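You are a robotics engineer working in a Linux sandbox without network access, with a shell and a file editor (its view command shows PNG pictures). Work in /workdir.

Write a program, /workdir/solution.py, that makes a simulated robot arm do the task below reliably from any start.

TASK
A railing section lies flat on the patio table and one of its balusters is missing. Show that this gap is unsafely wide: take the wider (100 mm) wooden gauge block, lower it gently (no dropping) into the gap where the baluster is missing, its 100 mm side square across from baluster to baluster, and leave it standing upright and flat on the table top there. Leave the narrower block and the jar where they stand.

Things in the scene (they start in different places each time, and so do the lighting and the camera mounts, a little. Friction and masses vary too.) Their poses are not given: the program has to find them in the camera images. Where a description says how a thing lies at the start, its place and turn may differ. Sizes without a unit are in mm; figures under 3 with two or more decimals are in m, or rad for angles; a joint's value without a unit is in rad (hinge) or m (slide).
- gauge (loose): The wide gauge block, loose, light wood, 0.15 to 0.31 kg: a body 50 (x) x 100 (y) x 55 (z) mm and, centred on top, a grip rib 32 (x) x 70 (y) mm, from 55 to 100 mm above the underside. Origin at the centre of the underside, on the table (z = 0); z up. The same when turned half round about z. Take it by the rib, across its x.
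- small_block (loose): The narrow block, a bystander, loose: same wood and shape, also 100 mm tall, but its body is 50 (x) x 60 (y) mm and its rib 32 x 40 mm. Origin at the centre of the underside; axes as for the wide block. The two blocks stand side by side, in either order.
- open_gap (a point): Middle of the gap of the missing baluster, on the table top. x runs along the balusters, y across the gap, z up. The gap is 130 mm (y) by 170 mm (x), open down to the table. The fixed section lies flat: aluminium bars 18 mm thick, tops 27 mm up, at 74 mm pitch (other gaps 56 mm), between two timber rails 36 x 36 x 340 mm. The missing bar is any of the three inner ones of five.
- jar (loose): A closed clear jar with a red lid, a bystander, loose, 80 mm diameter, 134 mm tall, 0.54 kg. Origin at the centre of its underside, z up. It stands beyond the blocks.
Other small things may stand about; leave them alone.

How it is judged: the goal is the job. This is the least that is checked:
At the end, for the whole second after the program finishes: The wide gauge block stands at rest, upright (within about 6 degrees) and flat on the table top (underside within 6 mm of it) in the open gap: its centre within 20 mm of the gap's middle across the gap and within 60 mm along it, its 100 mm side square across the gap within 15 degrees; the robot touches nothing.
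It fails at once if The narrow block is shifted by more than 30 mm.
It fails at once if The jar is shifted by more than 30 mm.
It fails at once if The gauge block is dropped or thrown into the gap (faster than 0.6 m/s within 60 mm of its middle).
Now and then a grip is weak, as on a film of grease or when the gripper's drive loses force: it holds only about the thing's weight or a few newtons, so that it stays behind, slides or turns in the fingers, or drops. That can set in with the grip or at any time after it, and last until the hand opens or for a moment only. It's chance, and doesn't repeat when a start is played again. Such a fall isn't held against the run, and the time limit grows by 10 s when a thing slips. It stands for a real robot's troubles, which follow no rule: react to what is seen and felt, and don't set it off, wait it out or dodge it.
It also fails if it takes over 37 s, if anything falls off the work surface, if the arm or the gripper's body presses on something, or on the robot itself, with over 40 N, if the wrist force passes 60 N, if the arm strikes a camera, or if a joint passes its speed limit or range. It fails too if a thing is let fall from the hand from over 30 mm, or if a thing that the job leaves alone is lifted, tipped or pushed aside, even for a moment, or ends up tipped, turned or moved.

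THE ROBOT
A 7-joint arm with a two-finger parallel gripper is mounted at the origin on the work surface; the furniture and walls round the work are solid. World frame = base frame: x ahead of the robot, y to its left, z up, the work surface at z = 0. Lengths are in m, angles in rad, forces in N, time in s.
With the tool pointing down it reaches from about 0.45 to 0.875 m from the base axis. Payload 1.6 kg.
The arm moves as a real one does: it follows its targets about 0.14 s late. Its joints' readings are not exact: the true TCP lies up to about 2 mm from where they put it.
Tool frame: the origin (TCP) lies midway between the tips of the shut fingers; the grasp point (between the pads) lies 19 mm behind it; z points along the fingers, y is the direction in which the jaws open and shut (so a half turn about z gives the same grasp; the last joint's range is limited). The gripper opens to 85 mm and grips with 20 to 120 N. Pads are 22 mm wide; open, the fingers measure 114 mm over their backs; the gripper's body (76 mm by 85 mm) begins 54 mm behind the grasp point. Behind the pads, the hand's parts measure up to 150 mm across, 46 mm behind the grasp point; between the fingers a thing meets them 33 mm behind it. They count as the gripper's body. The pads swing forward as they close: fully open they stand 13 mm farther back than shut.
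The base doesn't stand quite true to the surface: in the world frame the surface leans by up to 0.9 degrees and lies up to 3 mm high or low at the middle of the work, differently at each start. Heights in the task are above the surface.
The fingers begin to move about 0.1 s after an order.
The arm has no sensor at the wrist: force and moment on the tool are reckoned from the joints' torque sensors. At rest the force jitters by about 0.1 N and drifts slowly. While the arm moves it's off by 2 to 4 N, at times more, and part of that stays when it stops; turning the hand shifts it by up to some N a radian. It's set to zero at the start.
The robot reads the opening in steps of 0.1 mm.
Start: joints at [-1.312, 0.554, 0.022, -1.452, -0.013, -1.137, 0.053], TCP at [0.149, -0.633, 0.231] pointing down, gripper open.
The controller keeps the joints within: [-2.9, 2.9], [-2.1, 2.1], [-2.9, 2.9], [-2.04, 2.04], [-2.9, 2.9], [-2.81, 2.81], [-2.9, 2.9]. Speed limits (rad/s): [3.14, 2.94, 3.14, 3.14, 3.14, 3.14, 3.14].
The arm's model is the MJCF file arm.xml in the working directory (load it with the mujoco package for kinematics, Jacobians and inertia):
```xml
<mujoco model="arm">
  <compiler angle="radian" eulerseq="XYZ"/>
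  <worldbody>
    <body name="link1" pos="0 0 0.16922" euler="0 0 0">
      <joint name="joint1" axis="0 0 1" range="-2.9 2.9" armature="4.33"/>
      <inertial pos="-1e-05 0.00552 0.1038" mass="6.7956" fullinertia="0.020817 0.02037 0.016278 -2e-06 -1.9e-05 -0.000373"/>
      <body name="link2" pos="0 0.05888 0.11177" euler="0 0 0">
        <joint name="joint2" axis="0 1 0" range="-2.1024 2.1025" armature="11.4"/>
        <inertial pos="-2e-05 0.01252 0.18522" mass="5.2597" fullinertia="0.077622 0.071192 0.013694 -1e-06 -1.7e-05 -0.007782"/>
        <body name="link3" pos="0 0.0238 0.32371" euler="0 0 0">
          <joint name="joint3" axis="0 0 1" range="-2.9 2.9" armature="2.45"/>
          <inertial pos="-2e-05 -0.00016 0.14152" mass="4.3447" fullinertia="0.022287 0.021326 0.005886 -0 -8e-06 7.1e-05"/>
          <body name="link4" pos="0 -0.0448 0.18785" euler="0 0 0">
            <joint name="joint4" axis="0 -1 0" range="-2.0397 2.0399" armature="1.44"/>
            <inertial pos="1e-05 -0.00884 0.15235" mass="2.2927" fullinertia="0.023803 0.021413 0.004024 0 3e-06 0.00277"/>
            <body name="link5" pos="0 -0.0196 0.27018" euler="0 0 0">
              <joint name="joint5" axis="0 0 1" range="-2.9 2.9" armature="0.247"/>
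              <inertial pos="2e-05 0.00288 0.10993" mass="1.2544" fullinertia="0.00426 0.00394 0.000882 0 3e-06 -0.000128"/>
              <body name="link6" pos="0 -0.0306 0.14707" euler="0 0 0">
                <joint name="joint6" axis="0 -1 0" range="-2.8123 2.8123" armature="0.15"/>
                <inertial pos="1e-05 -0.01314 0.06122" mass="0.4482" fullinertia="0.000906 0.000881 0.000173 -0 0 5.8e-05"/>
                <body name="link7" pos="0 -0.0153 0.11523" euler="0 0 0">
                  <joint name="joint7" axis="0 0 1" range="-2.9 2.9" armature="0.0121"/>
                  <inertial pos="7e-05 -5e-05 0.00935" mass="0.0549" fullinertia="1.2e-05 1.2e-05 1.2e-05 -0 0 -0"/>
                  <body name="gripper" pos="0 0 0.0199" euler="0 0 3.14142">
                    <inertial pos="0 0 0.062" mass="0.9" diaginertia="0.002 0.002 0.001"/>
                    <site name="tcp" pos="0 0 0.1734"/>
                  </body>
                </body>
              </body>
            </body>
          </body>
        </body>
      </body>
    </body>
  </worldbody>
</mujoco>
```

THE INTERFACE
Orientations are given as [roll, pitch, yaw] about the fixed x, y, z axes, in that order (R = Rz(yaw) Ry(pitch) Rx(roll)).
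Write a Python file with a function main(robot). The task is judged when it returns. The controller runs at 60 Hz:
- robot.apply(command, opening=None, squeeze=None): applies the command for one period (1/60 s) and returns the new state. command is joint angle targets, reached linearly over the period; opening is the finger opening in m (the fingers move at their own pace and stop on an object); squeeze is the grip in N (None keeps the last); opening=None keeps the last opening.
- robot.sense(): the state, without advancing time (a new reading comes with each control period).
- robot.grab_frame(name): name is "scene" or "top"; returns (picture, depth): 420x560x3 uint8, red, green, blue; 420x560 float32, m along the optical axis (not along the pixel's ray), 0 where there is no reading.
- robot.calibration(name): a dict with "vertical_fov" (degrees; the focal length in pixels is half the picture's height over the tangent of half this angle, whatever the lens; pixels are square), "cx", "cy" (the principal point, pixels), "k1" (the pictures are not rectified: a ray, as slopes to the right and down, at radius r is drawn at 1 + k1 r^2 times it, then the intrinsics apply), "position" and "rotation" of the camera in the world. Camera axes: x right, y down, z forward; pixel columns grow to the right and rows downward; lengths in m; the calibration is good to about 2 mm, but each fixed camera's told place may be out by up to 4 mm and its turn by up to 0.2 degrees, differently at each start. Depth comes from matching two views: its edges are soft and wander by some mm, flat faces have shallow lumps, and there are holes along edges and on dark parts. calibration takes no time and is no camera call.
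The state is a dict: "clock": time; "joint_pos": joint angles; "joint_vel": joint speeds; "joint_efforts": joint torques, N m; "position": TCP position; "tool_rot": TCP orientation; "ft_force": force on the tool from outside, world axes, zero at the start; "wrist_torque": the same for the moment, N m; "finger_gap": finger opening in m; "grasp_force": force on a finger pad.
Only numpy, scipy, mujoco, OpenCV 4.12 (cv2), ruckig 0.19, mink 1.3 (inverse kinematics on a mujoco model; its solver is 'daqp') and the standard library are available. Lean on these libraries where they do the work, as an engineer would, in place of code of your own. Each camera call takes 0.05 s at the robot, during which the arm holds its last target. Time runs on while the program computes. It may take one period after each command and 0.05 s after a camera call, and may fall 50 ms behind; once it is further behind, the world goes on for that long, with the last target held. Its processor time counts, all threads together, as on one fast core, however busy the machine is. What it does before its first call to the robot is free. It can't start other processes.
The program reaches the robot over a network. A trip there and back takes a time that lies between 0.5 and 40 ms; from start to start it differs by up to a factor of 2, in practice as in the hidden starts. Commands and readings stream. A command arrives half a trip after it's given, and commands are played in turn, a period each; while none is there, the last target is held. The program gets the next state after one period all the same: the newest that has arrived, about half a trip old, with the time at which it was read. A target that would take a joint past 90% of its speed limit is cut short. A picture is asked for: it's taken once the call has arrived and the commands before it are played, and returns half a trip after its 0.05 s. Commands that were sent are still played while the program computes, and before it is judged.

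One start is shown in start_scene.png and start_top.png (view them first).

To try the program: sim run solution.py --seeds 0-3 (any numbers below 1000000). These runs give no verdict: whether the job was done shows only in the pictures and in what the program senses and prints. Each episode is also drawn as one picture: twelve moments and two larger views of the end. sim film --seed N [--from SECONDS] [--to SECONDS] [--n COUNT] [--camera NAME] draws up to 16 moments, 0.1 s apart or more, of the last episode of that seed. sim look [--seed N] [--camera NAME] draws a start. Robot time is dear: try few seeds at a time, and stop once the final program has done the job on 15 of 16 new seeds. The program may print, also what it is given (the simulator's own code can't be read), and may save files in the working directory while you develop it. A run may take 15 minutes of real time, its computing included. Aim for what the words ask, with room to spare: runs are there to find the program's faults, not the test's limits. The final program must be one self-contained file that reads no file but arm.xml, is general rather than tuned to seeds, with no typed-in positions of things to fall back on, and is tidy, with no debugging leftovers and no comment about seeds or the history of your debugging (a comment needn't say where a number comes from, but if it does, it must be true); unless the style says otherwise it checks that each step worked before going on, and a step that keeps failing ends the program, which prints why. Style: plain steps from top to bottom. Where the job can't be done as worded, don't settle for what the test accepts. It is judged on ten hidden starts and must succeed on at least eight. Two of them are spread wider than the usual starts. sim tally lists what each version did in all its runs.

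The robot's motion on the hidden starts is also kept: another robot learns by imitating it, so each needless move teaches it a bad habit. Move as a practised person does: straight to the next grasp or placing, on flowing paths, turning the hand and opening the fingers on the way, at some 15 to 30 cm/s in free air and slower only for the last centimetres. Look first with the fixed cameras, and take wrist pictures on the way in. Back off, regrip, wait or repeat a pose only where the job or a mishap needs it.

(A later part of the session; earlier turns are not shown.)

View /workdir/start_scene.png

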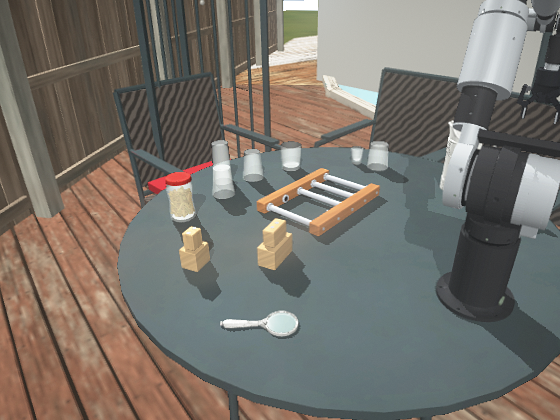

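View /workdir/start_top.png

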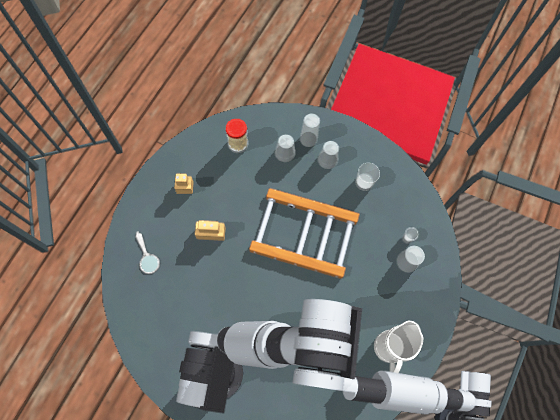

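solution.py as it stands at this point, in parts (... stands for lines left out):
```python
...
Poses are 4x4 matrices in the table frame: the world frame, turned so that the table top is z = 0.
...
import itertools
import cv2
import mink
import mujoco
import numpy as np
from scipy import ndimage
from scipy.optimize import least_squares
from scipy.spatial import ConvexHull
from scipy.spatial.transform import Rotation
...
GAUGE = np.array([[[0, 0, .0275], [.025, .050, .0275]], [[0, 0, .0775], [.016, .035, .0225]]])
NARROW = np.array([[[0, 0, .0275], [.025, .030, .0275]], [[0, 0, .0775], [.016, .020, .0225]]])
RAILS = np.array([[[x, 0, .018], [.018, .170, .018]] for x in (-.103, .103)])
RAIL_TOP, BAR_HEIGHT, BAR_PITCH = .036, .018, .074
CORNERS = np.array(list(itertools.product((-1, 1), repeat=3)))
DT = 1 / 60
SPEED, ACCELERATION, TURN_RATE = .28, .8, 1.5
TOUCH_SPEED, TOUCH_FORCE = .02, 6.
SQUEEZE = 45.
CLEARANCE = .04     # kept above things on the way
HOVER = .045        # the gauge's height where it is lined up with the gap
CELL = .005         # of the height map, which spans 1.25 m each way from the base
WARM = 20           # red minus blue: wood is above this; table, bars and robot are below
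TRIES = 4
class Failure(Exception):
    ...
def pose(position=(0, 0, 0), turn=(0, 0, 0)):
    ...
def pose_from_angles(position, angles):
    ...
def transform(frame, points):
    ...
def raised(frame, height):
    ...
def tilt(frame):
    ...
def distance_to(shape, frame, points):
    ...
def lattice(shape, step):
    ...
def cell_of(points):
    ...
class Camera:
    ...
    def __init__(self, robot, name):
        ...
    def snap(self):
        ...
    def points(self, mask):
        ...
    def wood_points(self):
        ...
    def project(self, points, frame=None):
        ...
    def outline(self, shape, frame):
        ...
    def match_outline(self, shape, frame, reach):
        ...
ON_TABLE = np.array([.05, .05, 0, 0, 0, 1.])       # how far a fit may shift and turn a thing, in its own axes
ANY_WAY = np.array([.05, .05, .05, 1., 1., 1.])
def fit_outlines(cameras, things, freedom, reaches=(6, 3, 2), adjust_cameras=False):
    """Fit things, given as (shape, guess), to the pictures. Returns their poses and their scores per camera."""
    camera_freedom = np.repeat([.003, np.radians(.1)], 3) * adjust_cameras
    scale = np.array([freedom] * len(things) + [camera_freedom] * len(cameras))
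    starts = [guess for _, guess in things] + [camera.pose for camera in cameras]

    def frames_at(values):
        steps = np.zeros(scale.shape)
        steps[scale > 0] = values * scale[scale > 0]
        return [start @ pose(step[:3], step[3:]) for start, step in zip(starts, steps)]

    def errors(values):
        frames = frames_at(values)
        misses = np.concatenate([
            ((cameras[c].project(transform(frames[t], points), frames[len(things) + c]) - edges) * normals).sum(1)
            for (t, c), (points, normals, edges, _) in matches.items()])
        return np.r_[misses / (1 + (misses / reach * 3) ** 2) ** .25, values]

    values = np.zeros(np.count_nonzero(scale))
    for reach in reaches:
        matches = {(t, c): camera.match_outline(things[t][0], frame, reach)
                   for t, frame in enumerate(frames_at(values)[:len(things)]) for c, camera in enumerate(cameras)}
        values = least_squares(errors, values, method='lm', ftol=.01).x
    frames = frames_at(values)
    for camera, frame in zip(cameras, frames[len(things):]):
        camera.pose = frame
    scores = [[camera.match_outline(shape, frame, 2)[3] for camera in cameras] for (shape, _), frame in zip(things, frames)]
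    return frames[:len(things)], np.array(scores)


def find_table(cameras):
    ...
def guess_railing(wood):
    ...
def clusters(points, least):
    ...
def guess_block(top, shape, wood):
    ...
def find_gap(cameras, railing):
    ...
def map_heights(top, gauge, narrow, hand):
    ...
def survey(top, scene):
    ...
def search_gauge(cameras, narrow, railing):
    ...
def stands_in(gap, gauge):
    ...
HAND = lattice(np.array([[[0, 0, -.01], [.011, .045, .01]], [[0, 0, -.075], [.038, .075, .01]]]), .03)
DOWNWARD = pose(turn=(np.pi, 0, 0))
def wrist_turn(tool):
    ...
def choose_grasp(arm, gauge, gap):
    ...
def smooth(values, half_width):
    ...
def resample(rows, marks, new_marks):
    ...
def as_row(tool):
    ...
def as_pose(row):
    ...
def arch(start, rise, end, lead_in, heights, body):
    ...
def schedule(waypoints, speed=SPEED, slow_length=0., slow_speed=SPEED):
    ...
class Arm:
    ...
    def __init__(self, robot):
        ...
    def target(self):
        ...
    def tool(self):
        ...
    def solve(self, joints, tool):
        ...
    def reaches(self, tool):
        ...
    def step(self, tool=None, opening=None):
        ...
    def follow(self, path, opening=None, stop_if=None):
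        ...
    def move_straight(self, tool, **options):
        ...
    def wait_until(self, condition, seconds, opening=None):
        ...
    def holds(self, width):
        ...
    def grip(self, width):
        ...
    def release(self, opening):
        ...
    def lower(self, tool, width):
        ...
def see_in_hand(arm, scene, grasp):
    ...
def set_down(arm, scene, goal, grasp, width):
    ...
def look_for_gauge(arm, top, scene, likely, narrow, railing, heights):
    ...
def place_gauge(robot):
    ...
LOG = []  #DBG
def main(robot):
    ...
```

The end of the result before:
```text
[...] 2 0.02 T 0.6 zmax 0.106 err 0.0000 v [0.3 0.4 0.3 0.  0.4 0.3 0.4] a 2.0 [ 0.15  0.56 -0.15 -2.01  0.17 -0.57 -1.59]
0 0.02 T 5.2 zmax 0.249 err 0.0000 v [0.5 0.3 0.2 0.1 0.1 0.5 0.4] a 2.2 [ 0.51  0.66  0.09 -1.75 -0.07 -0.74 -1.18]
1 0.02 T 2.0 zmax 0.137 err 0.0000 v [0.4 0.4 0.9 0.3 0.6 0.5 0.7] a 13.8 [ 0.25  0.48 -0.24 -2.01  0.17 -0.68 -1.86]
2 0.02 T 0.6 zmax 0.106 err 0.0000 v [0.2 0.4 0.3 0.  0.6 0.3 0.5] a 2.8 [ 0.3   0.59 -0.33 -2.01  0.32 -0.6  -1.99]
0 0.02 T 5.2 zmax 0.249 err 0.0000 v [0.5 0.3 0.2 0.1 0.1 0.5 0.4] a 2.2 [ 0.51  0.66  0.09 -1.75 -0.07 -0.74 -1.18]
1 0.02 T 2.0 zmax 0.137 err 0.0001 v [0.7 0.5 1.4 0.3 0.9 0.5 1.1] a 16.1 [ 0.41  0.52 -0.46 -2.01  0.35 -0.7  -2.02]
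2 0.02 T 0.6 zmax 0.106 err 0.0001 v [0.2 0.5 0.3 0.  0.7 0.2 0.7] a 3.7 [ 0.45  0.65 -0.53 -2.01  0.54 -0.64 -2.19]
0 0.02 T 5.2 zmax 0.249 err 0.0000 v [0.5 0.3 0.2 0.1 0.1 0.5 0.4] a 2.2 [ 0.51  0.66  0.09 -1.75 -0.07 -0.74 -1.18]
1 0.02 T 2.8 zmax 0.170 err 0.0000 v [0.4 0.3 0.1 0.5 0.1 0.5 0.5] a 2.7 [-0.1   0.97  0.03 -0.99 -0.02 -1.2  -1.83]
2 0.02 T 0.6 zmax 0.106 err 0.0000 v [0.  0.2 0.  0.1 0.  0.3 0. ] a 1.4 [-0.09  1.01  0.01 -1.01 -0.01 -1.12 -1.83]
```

```bash
cd /workdir; python - <<'E'
s=open('solution.py').read()
s=s.replace("""    for reach in reaches:
        matches = {(t, c): camera.match_outline(things[t][0], frame, reach)
                   for t, frame in enumerate(frames_at(values)[:len(things)]) for c, camera in enumerate(cameras)}
        values = least_squares(errors, values, method='lm', ftol=.01).x
    frames = frames_at(values)
    for camera, frame in zip(cameras, frames[len(things):]):
        camera.pose = frame
    scores = [[camera.match_outline(shape, frame, 2)[3] for camera in cameras] for (shape, _), frame in zip(things, frames)]
""","""    frames = starts
    for reach in reaches:
        matches = {(t, c): camera.match_outline(shape, frames[t], reach)
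                   for t, (shape, _) in enumerate(things) for c, camera in enumerate(cameras)}
        values = least_squares(errors, values, method='lm', ftol=.01).x
        frames = frames_at(values)
        for camera, frame in zip(cameras, frames[len(things):]):
            camera.pose = frame
    scores = [[camera.match_outline(shape, frames[t], 2)[3] for camera in cameras] for t, (shape, _) in enumerate(things)]
""").replace("gain=.2)","gain=.06)")
open('solution.py','w').write(s)
E
export OMP_NUM_THREADS=1 OPENBLAS_NUM_THREADS=1; python t.py; python t3.py | tail -12; sim run solution.py --seeds 0-3
```

```text
[ 0.516  0.301 13.255] [ 0.504  0.417 14.111] [ 0.571 -0.094 10.377] t [0.03 0.16 0.01] Hmax 0.20973241
   [[1.0, 1.0], [1.0, 1.0], [0.86, 0.87]] [-2.28  0.87  0.01  0.95]
[ 0.473  0.245 88.993] [ 0.608  0.354 28.569] [ 0.587 -0.011  2.022] t [0.03 0.16 0.01] Hmax 0.2138101
   [[1.0, 1.0], [1.0, 0.91], [0.85, 0.9]] [-0.81  1.52 -0.61  1.48]
[  0.532   0.41  124.4  ] [ 0.575  0.205 -3.641] [ 0.545  0.037 -9.296] t [0.03 0.15 0.01] Hmax 0.2179467
   [[1.0, 1.0], [1.0, 0.85], [0.89, 0.86]] [-0.78  0.09  0.33  3.16]
[ 0.584  0.203 87.454] [ 0.469  0.379 -2.191] [  0.558  -0.117 -11.089] t [0.02 0.16 0.01] Hmax 0.2121278
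   [[1.0, 0.92], [1.0, 0.98], [0.88, 0.87]] [-1.37 -0.62  1.05  1.57]
[  0.472   0.365 176.23 ] [ 0.522  0.249 28.325] [ 0.521  0.038 -2.796] t [0.03 0.15 0.01] Hmax 0.21950588
   [[1.0, 0.9], [1.0, 0.67], [0.85, 0.87]] [-1.48  0.78 -0.19 -0.44]
[  0.484   0.312 115.082] [ 0.505  0.2   22.731] [ 0.657 -0.216 -4.772] t [0.02 0.14 0.01] Hmax 0.21440917
   [[1.0, 0.92], [1.0, 0.88], [0.73, 0.87]] [-1.68  1.74 -0.7   1.17]
[5.95000e-01 1.38000e-01 1.57755e+02] [ 0.551  0.353 17.191] [ 0.524 -0.128 -9.618] t [0.02 0.15 0.01] Hmax 0.2175354
   [[1.0, 0.95], [1.0, 0.97], [0.87, 0.87]] [-1.59  1.34 -0.47 -0.41]
[  0.586   0.156 109.178] [ 0.569  0.34  -0.339] [ 0.484 -0.008 -6.195] t [0.03 0.18 0.01] Hmax 0.2090031
   [[1.0, 0.93], [1.0, 0.92], [0.82, 0.86]] [-1.32 -0.29  0.84  1.94]
[-1.41202365  0.67868723  0.03081218  1.17826575] [0.45177568 0.81350725 0.61407673 1.11679813]
0 0.02 T 4.5 zmax 0.249 err 0.0000 v [0.5 0.3 0.1 0.1 0.  0.5 0. ] a 2.0 [ 0.26  0.67  0.06 -1.74 -0.04 -0.73  0.  ]
1 0.02 T 2.0 zmax 0.137 err 0.0000 v [0.5 0.4 0.9 0.3 0.5 0.4 1.5] a 5.9 [ 0.1   0.47 -0.09 -2.    0.08 -0.67 -1.51]
2 0.02 T 0.6 zmax 0.106 err 0.0000 v [0.2 0.4 0.3 0.  0.4 0.4 0.3] a 2.3 [ 0.14  0.56 -0.15 -2.01  0.17 -0.57 -1.58]
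0 0.02 T 5.2 zmax 0.249 err 0.0000 v [0.5 0.3 0.2 0.1 0.1 0.5 0.4] a 2.1 [ 0.51  0.66  0.09 -1.75 -0.07 -0.74 -1.17]
1 0.02 T 2.0 zmax 0.137 err 0.0000 v [0.4 0.3 0.8 0.3 0.5 0.5 0.8] a 4.7 [ 0.27  0.49 -0.27 -2.    0.2  -0.69 -1.88]
2 0.02 T 0.6 zmax 0.106 err 0.0000 v [0.2 0.4 0.3 0.  0.5 0.3 0.5] a 3.0 [ 0.31  0.59 -0.33 -2.01  0.32 -0.6  -1.99]
0 0.02 T 5.2 zmax 0.249 err 0.0000 v [0.5 0.3 0.2 0.1 0.1 0.5 0.4] a 2.1 [ 0.51  0.66  0.09 -1.75 -0.07 -0.74 -1.17]
1 0.02 T 2.0 zmax 0.137 err 0.0001 v [0.5 0.4 1.2 0.3 0.8 0.5 1. ] a 5.3 [ 0.43  0.53 -0.48 -2.    0.37 -0.7  -2.04]
2 0.02 T 0.6 zmax 0.106 err 0.0001 v [0.1 0.5 0.3 0.  0.7 0.2 0.7] a 3.8 [ 0.45  0.65 -0.53 -2.01  0.54 -0.64 -2.2 ]
0 0.02 T 5.2 zmax 0.249 err 0.0000 v [0.5 0.3 0.2 0.1 0.1 0.5 0.4] a 2.1 [ 0.51  0.66  0.09 -1.75 -0.07 -0.74 -1.17]
1 0.02 T 2.8 zmax 0.170 err 0.0000 v [0.4 0.3 0.1 0.5 0.1 0.5 0.5] a 2.7 [-0.1   0.97  0.03 -0.99 -0.02 -1.2  -1.83]
2 0.02 T 0.6 zmax 0.106 err 0.0000 v [0.  0.2 0.  0.1 0.  0.3 0. ] a 1.4 [-0.09  1.01  0.01 -1.01 -0.01 -1.12 -1.83]
seed 0: ran (13.04 s, 0.17 s of it while the program computed)
  peaks (forces smoothed over 0.04 s; joint_speed as a share of its limit): {'wrist_N': 28.17, 'joint_speed': 0.29}
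  printed:
    gauge [0.584 0.203 0.   ] narrow [0.469 0.379 0.   ] gap [ 0.558 -0.117  0.   ]
    gripped 5.35 0.031581
    in hand 7.6833 [0.7 4.8 6.3] 1.0 [0.82, 0.82, 0.79]
    The gauge has moved in the fingers; allowing for it.
    lowered 8.75 0.007607461340986395
    The gauge met something above the table; lining it up again.
    in hand 9.3917 [ 0.4 -0.1 -6.4] 0.7 [0.76, 0.76, 0.76]
    The gauge has moved in the fingers; allowing for it.
    lowered 10.5917 0.0014513232028019393
    look [[0.84210526]] [ 7.  -5.1  0. ]
    The gauge stands in the gap. 11.6417
seed 1: ran (13.75 s, 0.17 s of it while the program computed)
  peaks (forces smoothed over 0.04 s; joint_speed as a share of its limit): {'wrist_N': 14.83, 'joint_speed': 0.18}
  printed:
    gauge [0.516 0.301 0.   ] narrow [0.504 0.417 0.   ] gap [ 0.571 -0.094  0.   ]
    gripped 5.85 0.031581
    in hand 8.2667 [0.9 6.9 6.4] 1.6 [0.71, 0.71, 0.11]
    The gauge has moved in the fingers; allowing for it.
    lowered 9.4 0.007284883340216007
    The gauge met something above the table; lining it up again.
    in hand 10.0333 [ 0.3 -1.9 -7.2] 0.3 [0.66, 0.66, 0.66]
    The gauge has moved in the fingers; allowing for it.
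    lowered 11.3 -9.268477448445139e-05
    look [[0.71428571]] [ 5.4 -7.6  0. ]
    The gauge stands in the gap. 12.35
seed 2: ran (16.12 s, 0.16 s of it while the program computed)
  peaks (forces smoothed over 0.04 s; joint_speed as a share of its limit): {'wrist_N': 38.99, 'joint_speed': 0.33}
  printed:
    gauge [0.532 0.41  0.   ] narrow [0.575 0.205 0.   ] gap [0.545 0.037 0.   ]
    gripped 6.2417 0.031581
    in hand 8.925 [-0.3  4.1  8.8] 0.7 [0.76, 0.76, 0.76]
    The gauge has moved in the fingers; allowing for it.
    lowered 10.0417 0.007368597557905386
    The gauge met something above the table; lining it up again.
    in hand 10.6917 [-0.4  0.7 -4.8] 0.4 [0.68, 0.68, 0.68]
    lowered 11.4417 0.007343095574628387
    The gauge met something above the table; lining it up again.
    in hand 12.0917 [-0.4  0.7 -4.8] 0.4 [0.68, 0.68, 0.68]
    lowered 12.8417 0.007353080919674272
    The gauge met something above the table; lining it up again.
    in hand 13.4917 [-0.4  0.7 -4.9] 0.2 [0.7, 0.7, 0.7]
    lowered 14.2417 0.007348308145188755
    The gauge met something above the table; lining it up again.
    Stopped: the gauge does not go down into the gap.
seed 3: ran (12.88 s, 0.17 s of it while the program computed)
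  peaks (forces smoothed over 0.04 s; joint_speed as a share of its limit): {'wrist_N': 35.19, 'joint_speed': 0.28}
  printed:
    gauge [0.473 0.245 0.   ] narrow [0.608 0.354 0.   ] gap [ 0.587 -0.011  0.   ]
    gripped 5.4333 0.031581
    in hand 7.5667 [0.7 4.9 4.1] 0.7 [0.73, 0.73, 0.14]
    The gauge has moved in the fingers; allowing for it.
    lowered 8.6167 0.008065451192369212
    The gauge met something above the table; lining it up again.
    in hand 9.25 [ 0.4 -0.4 -7.1] 0.9 [0.76, 0.76, 0.76]
    The gauge has moved in the fingers; allowing for it.
    lowered 10.45 0.0020296890567173542
    look [[0.83783784]] [ 8.8 -8.1  0. ]
    The gauge stands in the gap. 11.4833
seed 0 drawn, picture: /workdir/pics/film_12_0.png
seed 1 drawn, picture: /workdir/pics/film_12_1.png
seed 2 drawn, picture: /workdir/pics/film_12_2.png
seed 3 drawn, picture: /workdir/pics/film_12_3.png
4 run
```

```bash
cd /workdir; cat > l.py <<'E'
import numpy as np,glob,sys
np.set_printoptions(linewidth=200,suppress=True)
for f in sorted(glob.glob('logs/*'))[-int(sys.argv[1]):]:
    L=np.load(f);print(f,L[-1,0])
    if abs(L[-1,0]-float(sys.argv[2]))<.03:
        k=(L[:,0]>float(sys.argv[3]))&(L[:,0]<float(sys.argv[4]))
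        for r in L[k][::int(sys.argv[5])]: print('%.2f'%r[0],(r[1:4]*1000).round(1),((r[4:7]-r[1:4])*1000).round(1),r[7:10].round(1),round(r[10]*1000,1),round(r[11],1))
E
python l.py 4 11.64 4.6 11.7 3
```

View /workdir/pics/film_12_0.png

```text
logs/1799221267535662471.npy 12.35
logs/1799221267760568442.npy 11.6417
4.62 [584.  202.9  88.4] [ 1.4 -0.3 32.1] [-6.  -1.2  0.3] 62.0 0.0
4.67 [584.  202.9  83. ] [ 0.4  1.2 27.2] [-5.8 -1.3 -1.1] 62.0 0.0
4.72 [584.  202.9  77.9] [-0.4  1.7 22.6] [-5.  -1.4 -0.1] 62.0 0.0
4.77 [584.  202.9  72.9] [-0.8  1.9 19.5] [-5.1 -1.8 -1.1] 62.0 0.0
4.82 [584.  202.9  68. ] [-0.8  1.6 17.8] [-5.1 -1.8 -0.9] 62.0 0.0
4.87 [584.  202.9  64. ] [-0.5  1.2 16.3] [-5.3 -2.3 -0.7] 62.0 0.0
4.92 [584.  202.9  61.8] [-0.1  0.8 13.5] [-4.7 -1.7 -0.6] 62.0 0.0
4.97 [584.  202.9  61.1] [0.1 0.5 9.6] [-5.3 -1.7 -1.1] 62.0 0.0
5.02 [584.  202.9  61. ] [-0.   0.2  5.6] [-5.5 -1.7 -1.4] 62.0 0.0
5.07 [584.  202.9  61. ] [-0.2 -0.   2.6] [-5. -2. -1.] 62.0 0.0
5.12 [584.  202.9  61. ] [-0.3 -0.1  1. ] [-5.3 -2.  -0.8] 62.0 0.0
5.17 [584.  202.9  61. ] [-0.2 -0.2  0.4] [-5.4 -2.4 -0.7] 58.4 0.0
5.22 [584.  202.9  61. ] [-0.  -0.1  0.3] [-5.4 -2.3 -0.1] 51.3 0.0
5.27 [584.  202.9  61. ] [0.1 0.1 0.4] [-5.3 -1.1  1. ] 43.8 0.5
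5.32 [584.  202.9  61. ] [0.1 0.3 0.3] [-4.9 -1.5  0. ] 36.3 0.2
5.37 [584.  202.9  61. ] [0.3 0.3 0.4] [-4.2 -1.6  1.4] 31.6 45.1
5.42 [584.  202.9  61.4] [0.3 0.2 0. ] [-5.4 -0.9  6.1] 31.6 46.0
5.47 [584.  202.9  63.1] [ 0.3  0.3 -1.6] [-5.1 -1.   6.1] 31.6 46.0
5.52 [584.  202.9  66.7] [ 0.2  0.2 -5.3] [-4.1 -1.6  3.4] 31.6 45.7
5.57 [584.  202.9  72.4] [  0.    0.1 -10.9] [-4.5 -2.  -2.5] 31.6 44.9
5.62 [584.  202.9  80.1] [ -1.1  -0.3 -17.9] [-5.7 -2.1 -3.7] 31.6 44.8
5.67 [584.  202.6  89.7] [ -1.9  -0.5 -25.3] [-5.  -2.3 -4.3] 31.6 44.8
5.72 [584.2 201.7 101.1] [ -2.2   0.4 -31.9] [-4.5 -2.6 -5. ] 31.6 44.8
5.77 [584.6 199.3 112.6] [ -2.2   2.8 -36.2] [-5.1 -1.6 -4.5] 31.6 44.8
5.82 [585.2 195.3 121.8] [ -2.4   6.7 -36. ] [-5.3 -0.8 -4.5] 31.6 44.8
5.87 [586.1 189.5 128.3] [ -2.8  12.  -31.7] [-4.1 -1.1 -3.4] 31.6 44.8
5.92 [587.4 181.2 132.8] [ -3.4  19.3 -25. ] [-4.5 -2.1 -3.1] 31.6 44.8
5.97 [588.9 170.5 135.5] [ -3.9  27.5 -17.6] [-4.6 -1.3 -2.2] 31.6 44.8
6.02 [590.4 158.3 136.7] [ -4.3  35.  -10.8] [-5.   0.6 -2.5] 31.6 44.8
6.07 [591.7 145.8 137. ] [-4.4 39.9 -5.5] [-4.5  0.9 -2.5] 31.6 44.9
6.12 [592.8 133.8 137. ] [-4.1 41.8 -2.2] [-4.7  0.5 -3.3] 31.6 44.9
6.17 [593.6 122.1 137. ] [-3.3 41.4 -0.6] [-4.  -0.3 -2.7] 31.6 44.8
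6.22 [594.1 110.9 137. ] [-2.1 40.   0.2] [-3.1 -1.9 -3.2] 31.6 44.8
6.27 [594.5 100.  137. ] [-1.1 38.5  0.7] [-4.  -1.  -4.1] 31.6 44.8
6.32 [594.6  89.4 137. ] [-0.4 37.1  1. ] [-4.1  0.  -2.7] 31.6 44.8
6.37 [594.5  79.1 137. ] [ 0.1 35.9  1.4] [-3.1 -0.3 -2.9] 31.6 44.8
6.42 [594.3  68.9 137. ] [ 0.5 35.   1.5] [-4.4 -0.6 -2.9] 31.6 44.8
6.47 [593.9  58.8 137. ] [ 1.1 34.3  1.5] [-4.   0.1 -2.6] 31.6 44.8
6.52 [593.3  48.9 137. ] [ 1.7 33.8  1.5] [-3.4  0.  -3. ] 31.6 44.8
6.57 [592.5  39.  137. ] [ 2.3 33.4  1.4] [-3.6  0.3 -3.4] 31.6 44.8
6.62 [591.6  29.2 137. ] [ 2.8 33.1  1.4] [-3.2  1.  -2.8] 31.6 44.8
6.67 [590.5  19.3 137. ] [ 3.4 33.   1.4] [-2.5  1.5 -3. ] 31.6 44.8
6.72 [589.3   9.4 137. ] [ 4.  33.   1.4] [-2.2  1.5 -3.5] 31.6 44.8
6.77 [587.8  -0.5 137. ] [ 4.6 33.1  1.4] [-2.7  0.7 -3.8] 31.6 44.8
6.82 [586.2 -10.7 137. ] [ 5.2 33.4  1.4] [-2.7  0.9 -3.7] 31.6 44.8
6.87 [584.3 -20.9 137. ] [ 5.8 33.8  1.4] [-2.3  2.2 -3.5] 31.6 44.8
6.92 [582.2 -31.4 137. ] [ 6.6 34.3  1.4] [-1.6  1.5 -2.3] 31.6 44.8
6.97 [579.8 -42.2 137. ] [ 7.4 35.   1.4] [-1.6  0.7 -3. ] 31.6 44.8
7.02 [577.  -53.4 137. ] [ 8.3 36.   1.3] [-0.9  0.6 -3.9] 31.6 44.8
7.07 [574.  -64.9 137. ] [ 9.3 37.1  1.3] [-1.   1.1 -3.3] 31.6 44.8
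7.12 [570.6 -76.8 136.5] [10.4 38.3  1.5] [-0.3  1.7 -2.6] 31.6 44.8
7.17 [567.1 -88.2 135.1] [11.2 38.7  2.6] [ 0.5  1.3 -2.1] 31.6 44.8
7.22 [564.  -97.9 132. ] [11.3 37.1  5.1] [ 0.8  1.8 -3.3] 31.6 44.8
7.27 [ 561.6 -105.3  127.2] [10.5 32.8  9.3] [ 1.1  1.1 -2.9] 31.6 44.8
7.32 [ 559.8 -110.4  120.9] [ 9.1 26.5 14.4] [ 1.  -1.2 -3.2] 31.6 44.8
7.37 [ 558.8 -113.5  114.7] [ 7.2 19.2 18.5] [ 0.6 -0.4 -2.4] 31.6 44.8
7.42 [ 558.1 -115.3  110.1] [ 5.3 12.  19.9] [ 0.5 -2.  -2.5] 31.6 44.8
7.47 [ 557.8 -116.3  107.3] [ 3.6  6.8 17.8] [ 1.8 -2.  -3.2] 31.6 44.8
7.52 [ 557.6 -116.7  106.2] [ 2.1  3.5 13. ] [ 2.  -0.7 -2.9] 31.6 44.8
7.57 [ 557.6 -116.7  106. ] [0.9 1.7 7.6] [ 1.8 -0.1 -3.3] 31.6 44.8
7.70 [ 557.6 -116.7  106. ] [-0.3  0.7  0.1] [ 2.3  0.5 -3.3] 31.6 44.8
7.75 [ 557.5 -117.   106. ] [-0.1  1.  -0.6] [ 2.4  0.8 -3.7] 31.6 44.8
7.80 [ 557.1 -118.   106. ] [ 0.5  1.9 -0.7] [ 2.4  1.  -3.4] 31.6 44.8
7.85 [ 556.5 -119.5  106. ] [ 1.1  2.9 -0.5] [ 2.5  0.7 -3.3] 31.6 44.8
7.90 [ 556.3 -120.2  106. ] [ 1.3  3.1 -0.4] [ 2.5  0.9 -3.3] 31.6 44.8
7.95 [ 556.2 -120.3  106. ] [ 1.1  2.5 -0.2] [ 2.4  0.8 -3.4] 31.6 44.8
8.00 [ 556.2 -120.3  105.8] [0.6 1.6 0.2] [ 2.2  0.6 -3.2] 31.6 44.8
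8.05 [ 556.2 -120.3  104.7] [0.3 1.  1.4] [ 2.4  0.8 -3.3] 31.6 44.8
8.10 [ 556.2 -120.3  101.8] [0.2 0.7 4.2] [ 2.5  1.  -3.1] 31.6 44.8
8.15 [ 556.2 -120.3   97.6] [0.3 0.6 8.1] [ 2.4  0.9 -2.8] 31.6 44.8
8.20 [ 556.2 -120.3   93.1] [ 0.5  0.4 11.7] [ 2.4  0.6 -2.9] 31.6 44.8
8.25 [ 556.2 -120.3   88.6] [ 0.8  0.2 14.4] [ 1.7  0.1 -2.1] 31.6 44.8
8.30 [ 556.2 -120.3   84.1] [ 0.9  0.1 16. ] [ 1.6  0.2 -1.8] 31.6 44.8
8.35 [ 556.2 -120.3   79.6] [ 0.8  0.  16.4] [ 1.4 -0.6 -1.7] 31.6 44.8
8.40 [ 556.2 -120.3   75.1] [ 0.5 -0.  16.1] [ 0.7 -0.1 -2.1] 31.6 44.8
8.45 [ 556.2 -120.3   70.6] [ 0.2 -0.1 15.5] [ 1.  0. -2.] 31.6 44.8
8.50 [ 556.2 -120.3   66.3] [-0.  -0.  14.8] [ 1.6  0.  -2.5] 31.6 44.8
8.55 [ 556.2 -120.3   63.3] [-0.1 -0.1 13.1] [ 1.2  0.3 -2.6] 31.6 44.8
8.60 [ 556.2 -120.3   61.7] [-0.2 -0.1 10.1] [ 1.4 -0.5 -3.1] 31.6 44.8
8.65 [ 556.2 -120.3   60.7] [-0.3 -0.   7. ] [ 1.  -0.5 -3. ] 31.6 44.8
8.70 [ 556.2 -120.3   59.7] [-0.5  0.   4.6] [ 0.7 -0.2 -3.1] 31.6 44.8
8.75 [ 556.2 -120.3   62.8] [-0.4 -0.3 -0.3] [-1.8 -2.2 13.9] 31.6 46.7
8.80 [ 556.2 -120.3   63. ] [-0.2 -0.6 -0.8] [-6.   4.3 33.5] 31.6 49.0
8.85 [ 556.2 -120.3   64.1] [ 0.1 -0.7 -1.9] [-1.7  0.4 12.5] 31.6 46.7
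8.90 [ 556.2 -120.3   67. ] [ 0.3 -0.7 -4.8] [ 0.  -0.7  5.7] 31.6 45.9
8.95 [ 556.2 -120.3   72. ] [ 0.3 -0.4 -9.6] [ 1.  -0.3 -2. ] 31.6 44.8
9.00 [ 556.2 -120.3   78.9] [  0.1  -0.2 -15.8] [ 1.2 -0.5 -3.4] 31.6 44.8
9.05 [ 556.2 -120.3   86.5] [ -0.6   0.1 -21.3] [ 0.8 -0.8 -4.4] 31.6 44.8
9.10 [ 556.2 -120.3   92.7] [ -1.8   0.3 -23.7] [ 0.2 -0.6 -4.9] 31.6 44.8
9.15 [ 556.2 -120.3   96.9] [ -2.2   0.4 -21.9] [ 0.4 -0.1 -4.1] 31.6 44.8
9.20 [ 556.2 -120.3   99.1] [ -1.4   0.2 -16.7] [ 0.8 -0.8 -2.8] 31.6 44.8
9.25 [ 556.2 -120.3   99.7] [ -0.4  -0.  -10.2] [ 0.7 -0.6 -2. ] 31.6 44.8
9.39 [ 556.2 -120.3   99.8] [ 0.9 -0.1  0.4] [ 1.5  0.1 -2.4] 31.6 44.8
9.44 [ 556.2 -120.3   99.8] [ 0.6 -0.1  0.8] [ 1.1 -0.1 -2.8] 31.6 44.8
9.49 [ 556.1 -119.9   99.8] [ 0.5 -0.3  0.7] [ 1.6 -0.3 -3.2] 31.6 44.8
9.54 [ 556.  -119.5   99.8] [ 0.5 -0.8  0.7] [ 1.5 -0.4 -3.2] 31.6 44.8
9.59 [ 556.  -119.4   99.8] [ 0.6 -1.3  0.7] [ 1.5 -0.1 -3.1] 31.6 44.8
9.64 [ 556.  -119.4   99.7] [ 0.7 -1.7  0.8] [ 1.6 -0.9 -3.1] 31.6 44.8
9.69 [ 556.  -119.4   99. ] [ 0.5 -1.4  1.4] [ 1.5 -0.7 -3.1] 31.6 44.8
9.74 [ 556.  -119.4   96.8] [ 0.1 -1.2  3.4] [ 1.1 -0.8 -3. ] 31.6 44.8
9.79 [ 555.9 -119.4   92.9] [-0.1 -1.1  7. ] [ 1.1 -1.2 -2.9] 31.6 44.8
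9.84 [ 555.9 -119.4   88.4] [ 0.2 -0.7 10.7] [ 1.5 -1.1 -2.1] 31.6 44.8
9.89 [ 555.9 -119.4   83.9] [ 0.6  0.  13.4] [ 1.  -1.3 -1.5] 31.6 44.8
9.94 [ 555.9 -119.4   79.4] [ 0.8  0.6 14.9] [ 1.3 -1.2 -1.3] 31.6 44.8
9.99 [ 555.9 -119.4   74.9] [ 0.7  0.9 15.2] [ 0.7 -1.7 -1.7] 31.6 44.8
10.04 [ 556.  -119.4   71.1] [ 0.4  0.9 14.4] [ 0.2 -0.8 -2.4] 31.6 44.8
10.09 [ 556.  -119.4   68.8] [ 0.1  0.8 11.8] [ 0.8 -0.  -2.1] 31.6 44.8
10.14 [ 556.  -119.4   67.6] [-0.2  0.7  8.4] [ 1.5  0.2 -2.4] 31.6 44.8
10.19 [ 556.  -119.4   66.6] [-0.5  0.5  5.5] [ 1.5 -0.2 -2.7] 31.6 44.8
10.24 [ 556.  -119.4   65.6] [-0.7  0.4  3.6] [ 1.4 -0.4 -3. ] 31.6 44.8
10.29 [ 556.  -119.4   64.6] [-0.7  0.3  2.8] [ 1.5 -0.9 -3. ] 31.6 44.8
10.34 [ 556.  -119.4   63.6] [-0.4  0.2  2.8] [ 1.4 -0.8 -2.6] 31.6 44.8
10.39 [ 556.  -119.4   62.6] [-0.1  0.1  3.1] [ 1.3 -0.6 -2.6] 31.6 44.8
10.44 [ 556.  -119.4   61.6] [ 0.1 -0.   3.5] [ 1.3 -0.5 -2.4] 31.6 44.8
10.49 [ 556.  -119.4   60.6] [ 0.2 -0.   3.7] [ 1.3 -0.3 -2.6] 31.6 44.8
10.54 [ 556.  -119.4   59.6] [ 0.2 -0.   3.8] [ 1.2 -0.3 -2.5] 31.6 44.8
10.59 [ 555.9 -119.4   62.9] [ 0.3 -0.3 -0.2] [-0.2 -1.6 13.9] 31.6 46.7
10.64 [ 555.9 -119.4   62.9] [ 0.4 -0.8 -0.5] [-1.3 -1.8 15.8] 31.6 46.9
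10.69 [ 555.9 -119.4   62.9] [ 0.5 -1.  -0.7] [-1.2 -0.9 15.8] 31.6 46.8
10.74 [ 555.9 -119.4   62.9] [ 0.5 -0.8 -0.6] [ 1.2 -0.4  0.2] 32.9 0.0
10.79 [ 555.9 -119.4   62.9] [ 0.4 -0.4 -0.7] [ 1.2 -0.4  0.2] 39.9 0.0
10.84 [ 555.9 -119.4   62.9] [ 0.4 -0.1 -0.8] [ 1.3 -0.3  0.4] 47.3 0.0
10.89 [ 555.9 -119.4   62.9] [ 0.4 -0.1 -0.8] [ 1.3 -0.4  0.5] 54.7 0.0
10.94 [ 555.9 -119.4   63.3] [ 0.3 -0.1 -1.2] [ 1.3 -0.4  0.3] 61.2 0.0
10.99 [ 555.9 -119.3   65. ] [ 0.2 -0.1 -2.7] [ 1.4 -0.3  0. ] 62.0 0.0
11.04 [ 556.  -119.2   68.6] [ 0.1 -0.2 -6.1] [ 1.4 -0.4 -0. ] 62.0 0.0
11.09 [ 556.  -119.1   74.3] [ -0.2  -0.3 -11.2] [ 1.3 -0.4 -0.4] 62.0 0.0
11.14 [ 556.  -118.8   81.9] [ -0.8  -0.4 -17.5] [ 1.  -0.7 -0.7] 62.0 0.0
11.19 [ 556.1 -118.5   91.6] [ -1.7  -0.4 -24.5] [ 0.7 -0.5 -1.9] 62.0 0.0
11.24 [ 556.2 -118.2  103.1] [ -2.2  -0.5 -31.2] [ 0.2 -0.8 -2.3] 62.0 0.0
11.29 [ 556.2 -117.8  115.3] [ -2.   -0.8 -36.2] [-0.4 -0.9 -2.3] 62.0 0.0
11.34 [ 556.3 -117.5  126. ] [ -1.6  -0.9 -37.7] [-0.2 -0.  -2.5] 62.0 0.0
11.39 [ 556.3 -117.3  134.7] [ -1.3  -0.9 -35.6] [ 0.5 -0.  -1.4] 62.0 0.0
11.44 [ 556.4 -117.1  141.5] [ -0.8  -0.8 -30.8] [ 0.7 -0.4 -1.4] 62.0 0.0
11.49 [ 556.4 -116.9  146.2] [ -0.2  -0.8 -24.4] [ 0.6 -0.1 -1.2] 62.0 0.0
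11.54 [ 556.4 -116.9  148.8] [  0.2  -0.6 -17.2] [ 1.4  0.2 -0.1] 62.0 0.0
11.59 [ 556.4 -116.8  149.8] [  0.5  -0.4 -10.4] [1.2 0.4 0.2] 62.0 0.0
11.64 [ 556.4 -116.8  150. ] [ 0.6 -0.3 -5. ] [0.5 0.1 0.5] 62.0 0.0
logs/1799221267940431371.npy 11.4833
logs/1799221273202249274.npy 14.7917
```

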